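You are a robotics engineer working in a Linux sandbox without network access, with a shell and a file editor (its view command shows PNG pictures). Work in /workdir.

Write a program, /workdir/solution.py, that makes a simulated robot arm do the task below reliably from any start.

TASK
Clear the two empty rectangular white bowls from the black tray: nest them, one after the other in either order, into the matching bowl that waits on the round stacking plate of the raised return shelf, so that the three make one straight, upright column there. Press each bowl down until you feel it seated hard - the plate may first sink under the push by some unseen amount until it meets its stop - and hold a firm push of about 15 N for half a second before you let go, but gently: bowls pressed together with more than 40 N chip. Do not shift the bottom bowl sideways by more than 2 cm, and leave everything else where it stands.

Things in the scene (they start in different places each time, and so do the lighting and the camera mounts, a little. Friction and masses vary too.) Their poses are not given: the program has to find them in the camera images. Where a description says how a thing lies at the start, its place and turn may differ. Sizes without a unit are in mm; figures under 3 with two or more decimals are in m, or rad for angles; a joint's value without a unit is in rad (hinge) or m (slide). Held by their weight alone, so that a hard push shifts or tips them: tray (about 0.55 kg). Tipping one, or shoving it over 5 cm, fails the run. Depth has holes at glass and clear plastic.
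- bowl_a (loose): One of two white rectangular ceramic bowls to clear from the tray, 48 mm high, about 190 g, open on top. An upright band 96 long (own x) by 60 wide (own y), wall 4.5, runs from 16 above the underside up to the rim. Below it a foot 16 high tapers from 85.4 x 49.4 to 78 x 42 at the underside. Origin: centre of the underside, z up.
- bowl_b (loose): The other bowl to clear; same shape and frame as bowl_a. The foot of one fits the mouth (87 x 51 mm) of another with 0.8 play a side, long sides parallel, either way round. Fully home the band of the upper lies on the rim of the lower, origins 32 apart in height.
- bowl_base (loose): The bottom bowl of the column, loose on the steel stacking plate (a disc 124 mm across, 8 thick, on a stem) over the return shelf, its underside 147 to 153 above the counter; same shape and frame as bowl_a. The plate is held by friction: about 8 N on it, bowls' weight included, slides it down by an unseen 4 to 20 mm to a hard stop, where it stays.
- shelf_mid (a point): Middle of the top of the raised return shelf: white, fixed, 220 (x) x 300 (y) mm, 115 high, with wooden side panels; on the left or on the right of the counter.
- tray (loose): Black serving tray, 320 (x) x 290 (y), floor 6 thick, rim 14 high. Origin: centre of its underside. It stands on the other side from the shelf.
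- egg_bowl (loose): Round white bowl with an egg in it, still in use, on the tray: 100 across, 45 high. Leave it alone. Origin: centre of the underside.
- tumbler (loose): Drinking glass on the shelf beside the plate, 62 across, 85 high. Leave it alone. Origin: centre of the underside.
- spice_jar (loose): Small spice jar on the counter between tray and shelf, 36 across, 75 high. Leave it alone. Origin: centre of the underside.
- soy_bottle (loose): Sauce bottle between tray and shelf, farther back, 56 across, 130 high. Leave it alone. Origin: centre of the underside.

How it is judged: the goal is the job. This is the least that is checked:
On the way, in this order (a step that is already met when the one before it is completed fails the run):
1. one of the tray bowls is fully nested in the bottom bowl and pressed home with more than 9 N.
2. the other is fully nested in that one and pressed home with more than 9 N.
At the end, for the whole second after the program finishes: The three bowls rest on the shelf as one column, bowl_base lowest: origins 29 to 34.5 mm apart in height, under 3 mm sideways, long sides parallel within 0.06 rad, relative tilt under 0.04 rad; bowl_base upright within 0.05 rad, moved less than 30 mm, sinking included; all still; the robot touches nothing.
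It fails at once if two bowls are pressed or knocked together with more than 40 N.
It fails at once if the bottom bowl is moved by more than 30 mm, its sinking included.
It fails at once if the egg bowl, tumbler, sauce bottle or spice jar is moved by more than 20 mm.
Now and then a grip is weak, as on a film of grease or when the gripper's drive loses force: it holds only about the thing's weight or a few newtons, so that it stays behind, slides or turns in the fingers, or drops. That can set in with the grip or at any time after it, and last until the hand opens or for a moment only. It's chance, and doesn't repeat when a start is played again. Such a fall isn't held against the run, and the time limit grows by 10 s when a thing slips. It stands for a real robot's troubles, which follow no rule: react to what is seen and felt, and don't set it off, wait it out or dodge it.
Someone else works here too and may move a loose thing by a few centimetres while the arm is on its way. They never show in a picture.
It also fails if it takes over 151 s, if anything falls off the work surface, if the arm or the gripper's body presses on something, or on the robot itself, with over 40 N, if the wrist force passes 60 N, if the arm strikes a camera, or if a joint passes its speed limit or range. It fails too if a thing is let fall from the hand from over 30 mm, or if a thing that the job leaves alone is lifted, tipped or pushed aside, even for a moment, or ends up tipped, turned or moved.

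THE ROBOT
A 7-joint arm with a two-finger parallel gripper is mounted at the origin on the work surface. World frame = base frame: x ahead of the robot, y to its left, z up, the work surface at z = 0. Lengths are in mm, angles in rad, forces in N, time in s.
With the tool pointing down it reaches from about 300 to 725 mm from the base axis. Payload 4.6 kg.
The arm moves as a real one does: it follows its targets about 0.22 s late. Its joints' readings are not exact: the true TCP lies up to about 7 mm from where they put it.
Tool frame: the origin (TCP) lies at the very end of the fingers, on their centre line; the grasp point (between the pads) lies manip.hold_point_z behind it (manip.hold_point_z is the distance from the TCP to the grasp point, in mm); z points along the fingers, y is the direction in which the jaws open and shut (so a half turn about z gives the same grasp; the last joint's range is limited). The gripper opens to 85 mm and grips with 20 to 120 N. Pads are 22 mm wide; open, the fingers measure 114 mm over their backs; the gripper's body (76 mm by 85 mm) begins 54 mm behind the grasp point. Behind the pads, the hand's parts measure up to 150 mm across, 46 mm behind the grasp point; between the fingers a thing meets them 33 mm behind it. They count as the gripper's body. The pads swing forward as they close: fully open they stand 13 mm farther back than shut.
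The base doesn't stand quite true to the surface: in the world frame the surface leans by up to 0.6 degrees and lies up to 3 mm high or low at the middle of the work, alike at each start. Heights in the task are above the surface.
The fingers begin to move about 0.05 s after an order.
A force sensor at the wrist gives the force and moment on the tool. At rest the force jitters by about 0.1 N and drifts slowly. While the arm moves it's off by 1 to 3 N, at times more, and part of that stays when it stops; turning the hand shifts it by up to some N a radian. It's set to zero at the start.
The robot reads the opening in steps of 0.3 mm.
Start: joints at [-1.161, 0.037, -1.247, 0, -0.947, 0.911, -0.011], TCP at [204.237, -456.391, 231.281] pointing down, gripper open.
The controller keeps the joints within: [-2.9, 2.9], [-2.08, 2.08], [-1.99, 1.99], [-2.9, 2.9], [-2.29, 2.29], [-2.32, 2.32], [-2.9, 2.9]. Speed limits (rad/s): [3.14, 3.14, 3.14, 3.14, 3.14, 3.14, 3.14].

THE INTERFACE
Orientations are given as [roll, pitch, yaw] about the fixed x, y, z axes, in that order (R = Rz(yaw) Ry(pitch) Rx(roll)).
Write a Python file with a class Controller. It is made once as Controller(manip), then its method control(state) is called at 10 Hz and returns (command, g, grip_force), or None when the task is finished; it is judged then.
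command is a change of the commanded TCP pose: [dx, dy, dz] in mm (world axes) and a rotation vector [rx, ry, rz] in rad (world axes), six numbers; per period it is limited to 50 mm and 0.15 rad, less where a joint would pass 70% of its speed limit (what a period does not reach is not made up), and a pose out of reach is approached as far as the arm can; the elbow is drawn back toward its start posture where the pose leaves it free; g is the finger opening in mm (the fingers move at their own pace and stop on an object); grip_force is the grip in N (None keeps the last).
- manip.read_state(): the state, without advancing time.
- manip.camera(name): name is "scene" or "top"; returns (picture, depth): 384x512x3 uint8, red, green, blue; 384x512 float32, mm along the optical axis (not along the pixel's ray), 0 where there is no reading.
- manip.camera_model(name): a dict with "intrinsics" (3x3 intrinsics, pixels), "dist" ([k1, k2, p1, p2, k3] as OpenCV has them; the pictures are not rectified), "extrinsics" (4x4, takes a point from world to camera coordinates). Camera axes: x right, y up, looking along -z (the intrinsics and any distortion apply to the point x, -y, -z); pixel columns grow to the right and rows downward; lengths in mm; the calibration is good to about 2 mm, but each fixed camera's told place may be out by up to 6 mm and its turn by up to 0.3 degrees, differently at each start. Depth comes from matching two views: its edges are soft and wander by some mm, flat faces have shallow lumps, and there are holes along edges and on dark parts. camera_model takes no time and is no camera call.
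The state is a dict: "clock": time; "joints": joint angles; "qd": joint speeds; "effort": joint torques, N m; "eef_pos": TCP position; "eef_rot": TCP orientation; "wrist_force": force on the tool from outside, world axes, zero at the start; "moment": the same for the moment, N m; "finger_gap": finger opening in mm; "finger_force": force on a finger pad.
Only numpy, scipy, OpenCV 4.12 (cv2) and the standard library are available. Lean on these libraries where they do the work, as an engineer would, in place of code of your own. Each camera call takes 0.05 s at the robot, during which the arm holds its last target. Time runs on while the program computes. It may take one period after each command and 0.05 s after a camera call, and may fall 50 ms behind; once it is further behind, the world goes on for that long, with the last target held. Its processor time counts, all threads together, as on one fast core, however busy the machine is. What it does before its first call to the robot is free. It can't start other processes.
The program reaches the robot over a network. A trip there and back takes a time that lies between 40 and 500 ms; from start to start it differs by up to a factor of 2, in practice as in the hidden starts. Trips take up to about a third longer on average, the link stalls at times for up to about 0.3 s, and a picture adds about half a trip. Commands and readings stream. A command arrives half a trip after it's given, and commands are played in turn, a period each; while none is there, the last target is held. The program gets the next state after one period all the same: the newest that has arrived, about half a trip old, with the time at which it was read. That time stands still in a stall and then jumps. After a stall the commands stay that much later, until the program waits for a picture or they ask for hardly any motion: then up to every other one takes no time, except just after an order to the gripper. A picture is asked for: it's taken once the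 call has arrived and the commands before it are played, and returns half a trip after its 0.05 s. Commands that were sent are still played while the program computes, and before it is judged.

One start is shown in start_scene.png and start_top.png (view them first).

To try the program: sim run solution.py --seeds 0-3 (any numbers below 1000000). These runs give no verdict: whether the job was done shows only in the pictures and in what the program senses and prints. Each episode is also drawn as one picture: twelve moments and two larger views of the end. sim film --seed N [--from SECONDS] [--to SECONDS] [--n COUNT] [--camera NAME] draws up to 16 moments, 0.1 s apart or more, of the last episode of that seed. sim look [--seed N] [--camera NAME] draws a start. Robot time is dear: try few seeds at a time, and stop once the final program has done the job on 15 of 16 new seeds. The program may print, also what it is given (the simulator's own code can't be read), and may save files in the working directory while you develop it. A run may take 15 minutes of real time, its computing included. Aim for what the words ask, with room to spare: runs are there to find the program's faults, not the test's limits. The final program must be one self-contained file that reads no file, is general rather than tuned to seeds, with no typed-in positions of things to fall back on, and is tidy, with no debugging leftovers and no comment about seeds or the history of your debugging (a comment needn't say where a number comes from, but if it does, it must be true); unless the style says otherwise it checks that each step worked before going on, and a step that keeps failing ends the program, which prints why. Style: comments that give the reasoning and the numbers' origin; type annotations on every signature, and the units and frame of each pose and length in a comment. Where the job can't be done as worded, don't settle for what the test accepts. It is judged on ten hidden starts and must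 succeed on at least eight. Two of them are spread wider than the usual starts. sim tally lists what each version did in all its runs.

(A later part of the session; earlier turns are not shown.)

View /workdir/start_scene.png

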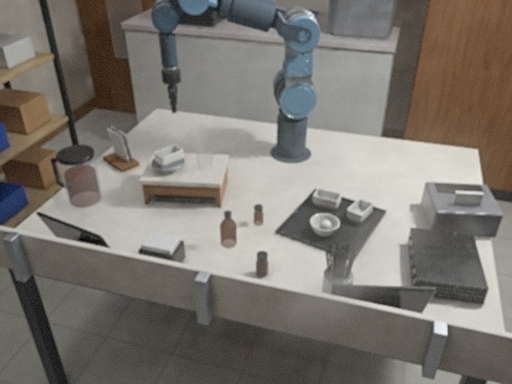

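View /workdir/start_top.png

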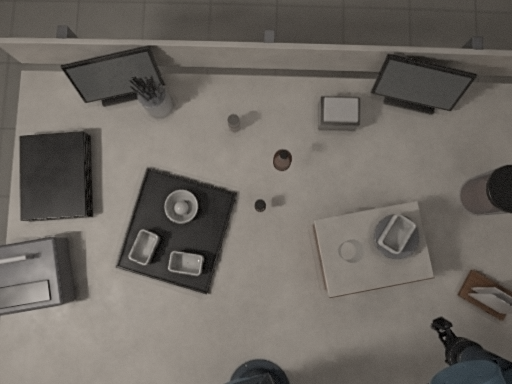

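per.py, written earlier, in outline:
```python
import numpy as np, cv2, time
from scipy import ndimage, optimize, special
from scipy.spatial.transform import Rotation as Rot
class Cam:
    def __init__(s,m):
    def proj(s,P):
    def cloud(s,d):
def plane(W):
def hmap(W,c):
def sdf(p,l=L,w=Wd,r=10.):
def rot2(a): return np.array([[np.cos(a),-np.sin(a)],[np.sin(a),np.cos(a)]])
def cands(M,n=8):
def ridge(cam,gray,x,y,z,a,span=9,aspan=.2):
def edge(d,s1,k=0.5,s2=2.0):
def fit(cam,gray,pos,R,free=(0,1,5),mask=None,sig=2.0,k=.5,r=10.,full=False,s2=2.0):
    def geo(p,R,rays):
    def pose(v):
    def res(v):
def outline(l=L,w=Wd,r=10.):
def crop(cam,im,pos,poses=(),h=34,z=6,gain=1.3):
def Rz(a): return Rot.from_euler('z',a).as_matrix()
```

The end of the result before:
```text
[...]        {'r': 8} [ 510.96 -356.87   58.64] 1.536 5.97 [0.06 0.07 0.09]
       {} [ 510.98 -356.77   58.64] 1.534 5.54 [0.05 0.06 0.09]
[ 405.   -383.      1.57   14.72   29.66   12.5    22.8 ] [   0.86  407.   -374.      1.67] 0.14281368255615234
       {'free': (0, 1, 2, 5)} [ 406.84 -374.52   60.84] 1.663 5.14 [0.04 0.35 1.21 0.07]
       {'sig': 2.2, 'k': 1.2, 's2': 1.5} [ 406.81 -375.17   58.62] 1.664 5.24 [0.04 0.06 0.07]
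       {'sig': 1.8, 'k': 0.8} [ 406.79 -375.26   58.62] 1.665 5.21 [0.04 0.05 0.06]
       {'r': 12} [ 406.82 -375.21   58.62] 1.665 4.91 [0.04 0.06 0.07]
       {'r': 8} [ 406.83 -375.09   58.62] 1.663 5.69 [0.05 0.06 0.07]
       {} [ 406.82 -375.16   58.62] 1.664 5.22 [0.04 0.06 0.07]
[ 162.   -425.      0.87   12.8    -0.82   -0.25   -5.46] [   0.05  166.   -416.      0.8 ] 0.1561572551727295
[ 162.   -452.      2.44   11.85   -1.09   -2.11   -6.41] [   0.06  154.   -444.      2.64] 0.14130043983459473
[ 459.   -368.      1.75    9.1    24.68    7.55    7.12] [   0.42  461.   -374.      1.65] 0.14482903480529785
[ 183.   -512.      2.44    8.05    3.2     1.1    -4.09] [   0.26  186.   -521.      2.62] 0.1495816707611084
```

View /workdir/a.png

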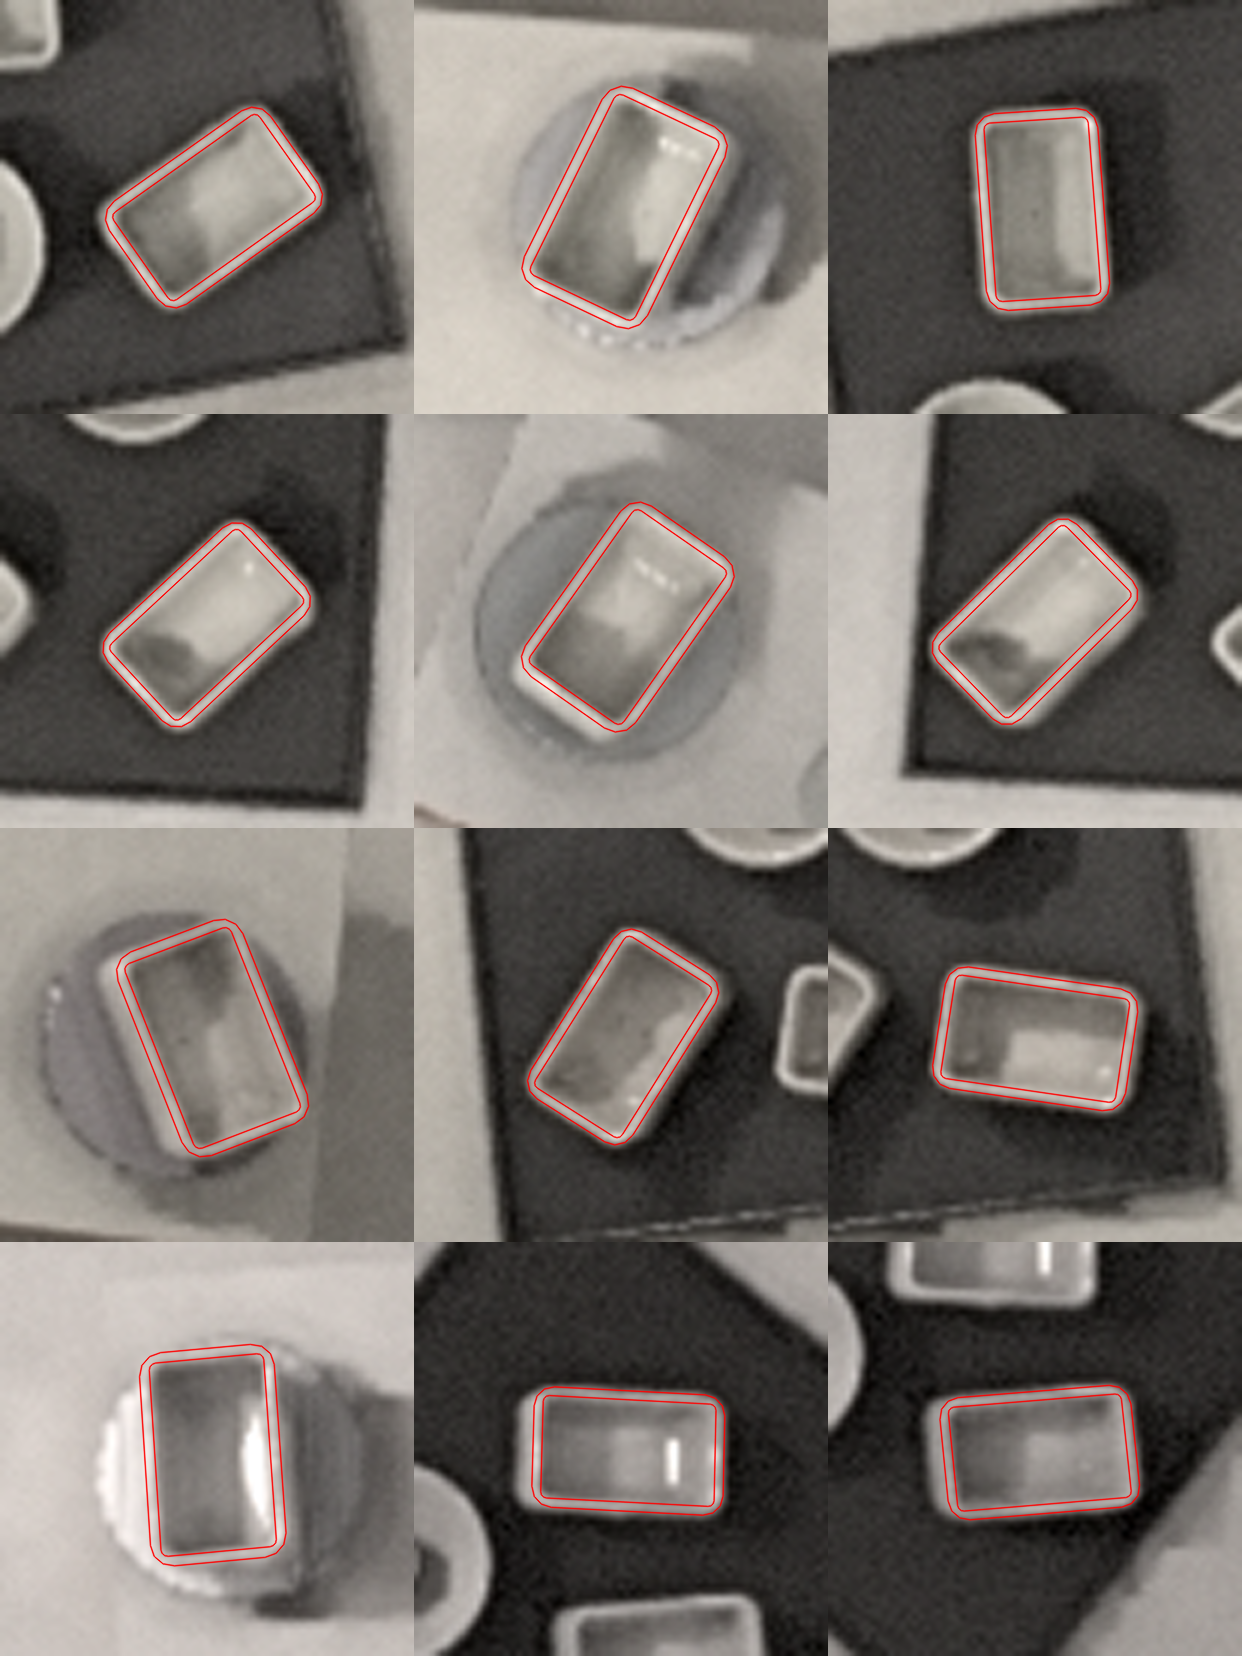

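```bash
cd /workdir; cat > exp_body.py <<'E'
import pickle
np.set_printoptions(precision=2,suppress=True,linewidth=160)
def down(a,t=0): return Rz(a)@Rot.from_euler('y',t).as_matrix()@np.diag([1,-1,-1.])
def near(a,ref): return ref+(a-ref+np.pi/2)%np.pi-np.pi/2
class Controller:
    def __init__(s,m):
        s.m=m; s.g=85; s.F=60; s.gen=None; s.log=[]; s.pics=[]; s.tag=''
    def control(s,st):
        s.st=st
        if s.gen is None:
            s.p=st['eef_pos'].copy(); s.R=Rot.from_euler('xyz',st['eef_rot']).as_matrix(); s.gen=s.main()
        s.log.append((s.tag,s.p.copy(),st))
        try: c=next(s.gen)
        except StopIteration:
            pickle.dump(dict(log=s.log,pics=s.pics,top=s.m.camera_model('top'),scene=s.m.camera_model('scene')),open('/workdir/data/e_%d.pkl'%(time.time()*1000),'wb')); return None
        return c,s.g,s.F
    def step(s,p,R=None):
        R=s.R if R is None else R
        c=np.r_[p-s.p,Rot.from_matrix(R@s.R.T).as_rotvec()]; s.p=np.array(p,float); s.R=R
        return c
    def wait(s,n):
        for i in range(n): yield np.zeros(6)
    def move(s,p,R=None,v=250,w=1.0):
        R=s.R if R is None else R; p=np.array(p,float); p0=s.p.copy(); R0=s.R; rv=Rot.from_matrix(R@R0.T).as_rotvec()
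        n=int(np.ceil(15*max(np.linalg.norm(p-p0)/v,np.linalg.norm(rv)/w,.2)))
        for i in range(1,n+1):
            t=i/n; t=t*t*(3-2*t); yield s.step(p0+(p-p0)*t,Rot.from_rotvec(rv*t).as_matrix()@R0)
    def snap(s,name):
        yield from s.wait(5)
        a=s.m.camera('top'); b=s.m.camera('scene'); st=s.m.read_state(); s.pics.append((name,a,b,st))
        print(name,round(st['clock'],1),st['eef_pos']-s.p,st['wrist_force'],st['moment'],round(st['finger_gap'],1),round(st['finger_force'],1),st['joints'])
    def main(s):
        cam=Cam(s.m.camera_model('top')); im,dp=s.m.camera('top'); gray=im.mean(2); s.pics.append(('start',(im,dp),None,s.st))
        W=cam.cloud(dp); c=plane(W); M,ok=hmap(W,c); B=[]
        for x,y,a,sc,hr,hi,h10 in cands(M):
            if h10<15 or hr>200: continue
            z=c@[x,y,1]+(198 if hr>150 else 54); b=ridge(cam,gray,x,y,z,a)
            if b[0]>.45:
                q,R,_,_=fit(cam,gray,np.array([b[1],b[2],z]),Rz(b[3])); B.append((q,yaw(R)))
        B.sort(key=lambda b:b[0][2]); print(B); base=B[-1]; bw=B[0]
        az=np.arctan2(bw[0][1],bw[0][0]); a=near(bw[1],az)
        yield from s.move(s.p+[0,0,70])
        yield from s.move([400,-150,300],down(0))
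        yield from s.move([*bw[0][:2],300],down(a))
        yield from s.move([*bw[0][:2],110]); yield from s.snap('above')
        yield from s.move([*bw[0][:2],110],down(az,-.5)); yield from s.snap('tilt')
        yield from s.move([*bw[0][:2],110],down(az,.5)); yield from s.snap('tilt2')
        yield from s.move([*bw[0][:2],110],down(a))
        yield from s.move(bw[0]+[0,0,10]); yield from s.move(bw[0]-[0,0,25],v=30); yield from s.snap('down')
        s.tag='close'; s.g=40; yield from s.wait(12); yield from s.snap('closed'); s.tag='lift'
        yield from s.move(s.p+[0,0,60],v=100); yield from s.snap('lifted')
        yield from s.move([*s.p[:2],280]); s.tag='carry'
        az=np.arctan2(base[0][1],base[0][0]); a=near(base[1],az)
        yield from s.move([*base[0][:2],280],down(a))
        hz=base[0][2]+48-25
        yield from s.move([*base[0][:2],hz+20]); yield from s.snap('hover')
        yield from s.move([*base[0][:2],hz+20],down(near(np.pi/2,az))); yield from s.snap('hover_y')
        yield from s.move([*base[0][:2],hz+20],down(near(0,az))); yield from s.snap('hover_x')
        yield from s.move(np.r_[base[0][:2],hz+20]+[0,100*np.sign(az),0],down(a)); yield from s.snap('beside')
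        yield from s.move(np.r_[base[0][:2],hz+20]+[-100,0,0],down(a)); yield from s.snap('beside2')
        yield from s.move([*base[0][:2],hz+10],down(a)); yield from s.snap('hover'); s.tag='ins'
        f0=s.st['wrist_force'].copy()
        for i in range(350):
            if s.st['wrist_force'][2]-f0[2]>12: break
            yield s.step(s.p-[0,0,.25])
        yield from s.wait(15); yield from s.snap('pressed'); s.tag='rel'
        s.g=85; yield from s.wait(12); yield from s.move(s.p+[0,0,80]); yield from s.move(s.p+[-150,0,0]); yield from s.snap('end')
E
cat per.py exp_body.py > exp.py; sim run exp.py --seeds 2 --film; ls pics data
```

```text
seed 2: ran (73.28 s, 0.57 s of it while the program computed)
  peaks (forces smoothed over 0.04 s; joint_speed as a share of its limit): {'wrist_N': 18.66, 'joint_speed': 0.43}
  printed:
    [(array([ 406.82, -375.16,   58.62]), np.float64(1.6635461757999688)), (array([ 510.98, -356.77,   58.64]), np.float64(1.5342244712074506)), (array([598.71, 319.72, 200.46]), np.float64(0.1113252779862642))]
    above 9.3 [ 0.06 -0.22  0.24] [-0.18 -0.32  0.17] [ 0.02  0.01 -0.01] 84.9 0.0 [-0.75  0.22 -1.32 -0.   -0.82  0.77  0.72]
    tilt 12.8 [ 0.06 -0.2   0.24] [-0.12  0.38  0.39] [ 0.21  0.25 -0.01] 84.9 0.0 [-0.76 -0.37 -1.96  0.01 -0.92  0.13 -0.02]
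    tilt2 16.3 [ 0.05 -0.2   0.23] [-0.03  0.23 -0.2 ] [-0.21 -0.25 -0.  ] 84.9 0.0 [-0.75  0.91 -0.56 -0.   -0.67  1.51 -0.01]
    down 21.9 [ 0.07 -0.21  0.24] [-0.24 -0.37  0.06] [ 0.   -0.    0.01] 84.9 0.0 [-0.75  0.27 -1.43 -0.   -0.78  0.66  0.72]
    closed 25.1 [ 0.26 -0.46  0.64] [-0.9   0.51 12.5 ] [0.18 0.27 0.  ] 58.7 63.9 [-0.75  0.27 -1.43 -0.   -0.78  0.66  0.72]
    lifted 28.1 [ 0.01 -0.24  0.23] [-0.35 -0.5  -2.  ] [ 0.01 -0.01  0.  ] 58.7 64.6 [-0.75  0.23 -1.35 -0.   -0.82  0.75  0.72]
    hover 36.0 [ 0.04 -0.21  0.23] [-0.32  1.03 -2.04] [ 0.  0. -0.] 58.7 64.6 [ 0.48  0.66 -0.58 -0.   -0.57  1.33  0.37]
    hover_y 40.3 [ 0.06 -0.19  0.32] [-1.73  1.43 -2.4 ] [-0.03 -0.02  0.01] 58.7 64.6 [ 0.48  0.66 -0.58  0.   -0.57  1.33 -1.09]
    hover_x 44.8 [ 0.03 -0.21  0.24] [ 0.02  1.23 -2.03] [ 0.   -0.01  0.  ] 58.7 64.6 [ 0.48  0.65 -0.58 -0.   -0.57  1.33  0.48]
    beside 47.4 [ 0.09 -0.26  0.23] [-0.42  1.15 -2.44] [ 0. -0. -0.] 58.7 64.7 [ 0.6   0.94 -0.25 -0.   -0.34  1.61  0.49]
    beside2 50.4 [ 0.04 -0.18  0.21] [-0.42  1.48 -2.33] [ 0. -0.  0.] 58.7 64.6 [ 0.56  0.32 -0.96 -0.   -0.74  1.12  0.45]
    hover 53.1 [ 0.05 -0.18  0.23] [-0.17  1.47 -1.9 ] [-0.    0.   -0.01] 58.7 64.6 [ 0.48  0.65 -0.61 -0.   -0.58  1.3   0.37]
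    pressed 67.1 [1.2  0.17 1.92] [ 2.67 -1.71 18.08] [-0.69 -1.51 -0.13] 58.7 66.9 [ 0.48  0.64 -0.67 -0.   -0.6   1.23  0.37]
    end 71.7 [ 0.01 -0.14  0.23] [-0.07  1.54  0.22] [ 0.   -0.01  0.01] 84.9 0.0 [ 0.61  0.22 -0.96 -0.   -0.85  1.11  0.5 ]
seed 2 drawn, picture: /workdir/pics/film_5_2.png
1 run
data:
e_1799215406668.pkl
g_1799214776219.pkl
g_1799214776338.pkl
g_1799214780878.pkl
g_1799214788769.pkl

pics:
film_5_2.png
```

```bash
cd /workdir; cat > v4.py <<'E'
from per import *
import glob,pickle
np.set_printoptions(precision=2,suppress=True,linewidth=160)
d=pickle.load(open(sorted(glob.glob('data/e_*'))[-1],'rb'))
for nm,k,h,z in (('top',1,45,4),('scene',2,30,6)):
    cam=Cam(d[nm]); T=[]
    for p in d['pics'][1:]:
        st=p[3]; c=crop(cam,p[k][0],st['eef_pos'],h=h,z=z); cv2.putText(c,p[0],(5,15),0,.5,(0,0,255)); cv2.circle(c,(c.shape[0]//2,)*2,2,(0,0,255)); T.append(c)
    T+=[0*T[0]]*(-len(T)%4)
    cv2.imwrite(nm+'.png',np.vstack([np.hstack(T[i:i+4]) for i in range(0,len(T),4)]))
for i,(t,p,st) in enumerate(d['log']):
    if t=='close' or (t=='ins' and (i%3==0 or st['wrist_force'][2]>5)): print(t,round(st['clock'],2),p[2].round(2),st['eef_pos'],st['wrist_force'],st['moment'],round(st['finger_gap'],1),round(st['finger_force'],1))
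E
python3 v4.py
```

View /workdir/top.png

View /workdir/scene.png

View /workdir/pics/film_5_2.png

```text
close 21.98 33.62 [ 406.88 -375.37   33.85] [-0.11 -0.35  0.13] [-0.   -0.01 -0.  ] 84.9 0.0
close 22.09 33.62 [ 406.89 -375.37   33.86] [-0.08 -0.63  0.12] [ 0.01 -0.    0.  ] 84.9 0.0
close 22.2 33.62 [ 406.88 -375.36   33.85] [-0.36 -0.35  0.22] [-0.  0. -0.] 84.9 0.0
close 22.29 33.62 [ 406.88 -375.37   33.86] [-0.12 -0.12  0.17] [ 0.01 -0.01 -0.01] 84.9 0.0
close 22.39 33.62 [ 406.88 -375.37   33.86] [-0.1  -0.35  0.22] [ 0.01 -0.01  0.01] 84.9 0.0
close 22.49 33.62 [ 406.88 -375.36   33.85] [-0.24 -0.45  0.36] [ 0.01 -0.    0.01] 78.2 0.0
close 22.6 33.62 [ 406.85 -375.4    33.84] [-1.05 -0.54  0.8 ] [-0.01  0.14 -0.  ] 63.5 0.3
close 22.69 33.62 [ 407.08 -375.63   34.26] [-0.62  0.01 13.61] [ 0.12  0.27 -0.01] 58.7 63.9
close 22.79 33.62 [ 407.08 -375.62   34.26] [-0.9   0.2  12.66] [0.16 0.28 0.01] 58.7 63.9
close 22.89 33.62 [ 407.08 -375.62   34.26] [-0.82  0.13 12.65] [ 0.16  0.28 -0.01] 58.7 63.9
close 22.99 33.62 [ 407.09 -375.63   34.26] [-0.78  0.45 12.34] [ 0.17  0.28 -0.01] 58.7 63.9
close 23.09 33.62 [ 407.09 -375.63   34.27] [-0.66  0.39 12.55] [ 0.17  0.28 -0.  ] 58.7 63.9
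close 23.19 33.62 [ 407.09 -375.62   34.26] [-0.78  0.38 12.66] [ 0.16  0.27 -0.01] 58.7 63.9
close 23.29 33.62 [ 407.08 -375.62   34.25] [-0.72  0.33 12.81] [ 0.17  0.28 -0.01] 58.7 63.9
close 23.39 33.62 [ 407.08 -375.62   34.26] [-0.71  0.45 12.57] [0.17 0.28 0.  ] 58.7 63.9
close 23.49 33.62 [ 407.09 -375.62   34.26] [-0.85  0.26 12.76] [ 0.15  0.27 -0.01] 58.7 63.9
close 23.6 33.62 [ 407.08 -375.62   34.26] [-1.12  0.36 12.6 ] [ 0.16  0.28 -0.02] 58.7 63.9
ins 53.33 232.96 [598.76 319.53 233.7 ] [-0.26  1.44 -1.77] [0.01 0.01 0.  ] 58.7 64.6
ins 53.62 232.21 [598.76 319.53 233.69] [-0.52  1.45 -2.03] [0. 0. 0.] 58.7 64.6
ins 53.92 231.46 [598.75 319.53 233.7 ] [-0.2   1.33 -1.97] [-0.01 -0.   -0.01] 58.7 64.6
ins 54.23 230.71 [599.   319.65 232.8 ] [-0.38  1.26 -2.31] [-0.01 -0.   -0.  ] 58.7 64.6
ins 54.52 229.96 [598.78 319.54 231.77] [-0.43  1.51 -2.04] [0. 0. 0.] 58.7 64.6
ins 54.83 229.21 [598.76 319.54 231.18] [-0.39  1.44 -2.25] [ 0.01  0.01 -0.01] 58.7 64.6
ins 55.12 228.46 [598.76 319.53 230.45] [-0.49  1.3  -2.11] [-0.01  0.01 -0.02] 58.7 64.6
ins 55.42 227.71 [598.75 319.53 229.71] [-0.23  1.41 -2.  ] [-0.   -0.    0.01] 58.7 64.6
ins 55.73 226.96 [598.75 319.53 228.95] [-0.54  1.23 -2.17] [-0.   -0.   -0.01] 58.7 64.6
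ins 56.02 226.21 [598.75 319.53 228.2 ] [-0.32  1.1  -2.18] [-0.01  0.01 -0.01] 58.7 64.6
ins 56.33 225.46 [598.75 319.53 227.45] [-0.34  1.28 -2.26] [ 0.01 -0.   -0.  ] 58.7 64.6
ins 56.62 224.71 [598.76 319.53 226.7 ] [-0.28  1.51 -1.93] [ 0.01  0.01 -0.01] 58.7 64.6
ins 56.92 223.96 [598.76 319.53 225.96] [-0.14  1.23 -2.09] [-0.   -0.01  0.  ] 58.7 64.6
ins 57.23 223.21 [598.75 319.53 225.21] [-0.29  1.35 -2.24] [ 0.  0. -0.] 58.7 64.6
ins 57.52 222.46 [598.76 319.53 224.45] [-0.33  1.33 -2.08] [ 0.   -0.   -0.02] 58.7 64.6
ins 57.83 221.71 [598.75 319.53 223.7 ] [-0.18  1.58 -2.16] [ 0.    0.01 -0.01] 58.7 64.6
ins 58.12 220.96 [598.76 319.53 222.96] [-0.27  1.57 -2.16] [-0.01 -0.    0.  ] 58.7 64.6
ins 58.42 220.21 [598.76 319.53 222.21] [-0.32  1.33 -1.96] [0.   0.01 0.01] 58.7 64.6
ins 58.73 219.46 [598.88 319.59 221.78] [-0.74  0.53  2.4 ] [-0.18 -0.09 -0.03] 58.7 65.0
ins 59.02 218.71 [598.87 319.54 220.86] [-0.64  1.11  2.96] [-0.04 -0.12  0.  ] 58.7 65.1
ins 59.33 217.96 [598.82 319.52 219.97] [-0.71  1.49  3.21] [ 0.01 -0.17  0.  ] 58.7 65.1
ins 59.62 217.21 [598.79 319.51 219.22] [-0.41  1.61  2.96] [ 0.05 -0.17  0.01] 58.7 65.1
ins 59.92 216.46 [598.79 319.5  218.46] [-0.32  1.66  2.94] [ 0.07 -0.17  0.01] 58.7 65.1
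ins 60.23 215.71 [598.78 319.5  217.71] [-0.34  1.99  2.97] [ 0.07 -0.19  0.01] 58.7 65.1
ins 60.52 214.96 [598.77 319.5  216.96] [-0.43  1.73  3.  ] [ 0.08 -0.19  0.03] 58.7 65.1
ins 60.83 214.21 [598.77 319.5  216.2 ] [-0.33  1.96  3.07] [ 0.09 -0.21  0.  ] 58.7 65.1
ins 61.12 213.46 [598.78 319.5  215.48] [-0.37  1.59  2.93] [ 0.09 -0.21  0.01] 58.7 65.1
ins 61.42 212.71 [598.78 319.49 214.69] [-0.4   1.71  3.11] [ 0.08 -0.21  0.01] 58.7 65.1
ins 61.73 211.96 [598.77 319.5  213.96] [-0.14  1.87  2.96] [ 0.09 -0.21  0.01] 58.7 65.1
ins 62.03 211.21 [598.77 319.5  213.18] [-0.39  1.68  2.86] [ 0.1  -0.21  0.01] 58.7 65.1
ins 62.33 210.46 [598.77 319.49 212.45] [-0.36  1.85  2.77] [ 0.09 -0.22  0.02] 58.7 65.1
ins 62.62 209.71 [598.78 319.5  211.7 ] [-0.11  1.7   2.86] [ 0.08 -0.23  0.01] 58.7 65.1
ins 62.92 208.96 [598.79 319.5  210.99] [0.01 1.6  4.05] [ 0.04 -0.26  0.  ] 58.7 65.2
ins 63.02 208.71 [598.86 319.53 210.89] [-0.1   1.27  5.09] [-0.04 -0.32 -0.  ] 58.7 65.3
ins 63.12 208.46 [598.93 319.56 210.76] [0.02 0.6  6.81] [-0.14 -0.41 -0.02] 58.7 65.5
ins 63.23 208.21 [599.01 319.6  210.65] [0.09 0.33 7.56] [-0.23 -0.5  -0.04] 58.7 65.6
ins 63.33 207.96 [599.09 319.63 210.53] [0.43 0.1  8.34] [-0.31 -0.57 -0.04] 58.7 65.7
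ins 63.43 207.71 [599.18 319.68 210.41] [ 0.7  -0.6   9.48] [-0.4  -0.69 -0.06] 58.7 65.9
ins 63.53 207.46 [599.26 319.72 210.29] [ 1.19 -0.76 10.65] [-0.48 -0.78 -0.08] 58.7 66.0
ins 63.62 207.46 [599.34 319.76 210.19] [ 1.38 -1.11 11.75] [-0.54 -0.87 -0.08] 58.7 66.1
ins 63.72 207.46 [599.41 319.79 210.07] [ 1.34 -1.38 12.35] [-0.62 -0.96 -0.1 ] 58.7 66.2
ins 63.83 207.46 [599.52 319.81 209.95] [ 1.74 -1.63 13.63] [-0.62 -1.05 -0.11] 58.7 66.3
ins 63.92 207.46 [599.63 319.84 209.83] [ 1.97 -1.51 14.31] [-0.66 -1.15 -0.13] 58.7 66.4
ins 64.03 207.46 [599.74 319.86 209.71] [ 2.18 -1.85 15.19] [-0.69 -1.23 -0.12] 58.7 66.5
ins 64.12 207.46 [599.85 319.89 209.6 ] [ 2.22 -1.93 16.25] [-0.69 -1.31 -0.13] 58.7 66.7
ins 64.22 207.46 [599.91 319.91 209.54] [ 2.39 -2.   16.45] [-0.73 -1.35 -0.12] 58.7 66.7
ins 64.33 207.46 [599.94 319.91 209.52] [ 2.55 -1.77 16.43] [-0.73 -1.36 -0.13] 58.7 66.7
ins 64.42 207.46 [599.95 319.92 209.5 ] [ 2.16 -2.09 16.69] [-0.73 -1.39 -0.14] 58.7 66.7
ins 64.53 207.46 [599.95 319.92 209.48] [ 2.39 -2.02 16.93] [-0.74 -1.39 -0.13] 58.7 66.7
ins 64.62 207.46 [599.95 319.91 209.48] [ 2.62 -1.97 16.87] [-0.73 -1.39 -0.14] 58.7 66.8
ins 64.72 207.46 [599.95 319.91 209.47] [ 2.63 -2.1  16.85] [-0.72 -1.41 -0.14] 58.7 66.8
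ins 64.83 207.46 [599.94 319.9  209.46] [ 2.72 -1.99 17.42] [-0.72 -1.42 -0.13] 58.7 66.8
ins 64.92 207.46 [599.95 319.9  209.46] [ 2.79 -1.77 17.39] [-0.73 -1.43 -0.13] 58.7 66.8
ins 65.03 207.46 [599.94 319.91 209.44] [ 2.66 -1.91 17.37] [-0.73 -1.44 -0.13] 58.7 66.8
ins 65.13 207.46 [599.93 319.9  209.43] [ 2.6  -2.07 17.58] [-0.71 -1.44 -0.13] 58.7 66.8
ins 65.22 207.46 [599.93 319.89 209.43] [ 2.69 -1.88 17.61] [-0.71 -1.44 -0.12] 58.7 66.8
ins 65.33 207.46 [599.92 319.89 209.42] [ 2.59 -2.04 17.58] [-0.7  -1.45 -0.12] 58.7 66.8
ins 65.42 207.46 [599.93 319.89 209.43] [ 2.58 -1.84 17.82] [-0.7  -1.47 -0.12] 58.7 66.9
ins 65.53 207.46 [599.92 319.9  209.41] [ 2.69 -1.74 17.74] [-0.7  -1.46 -0.13] 58.7 66.9
```

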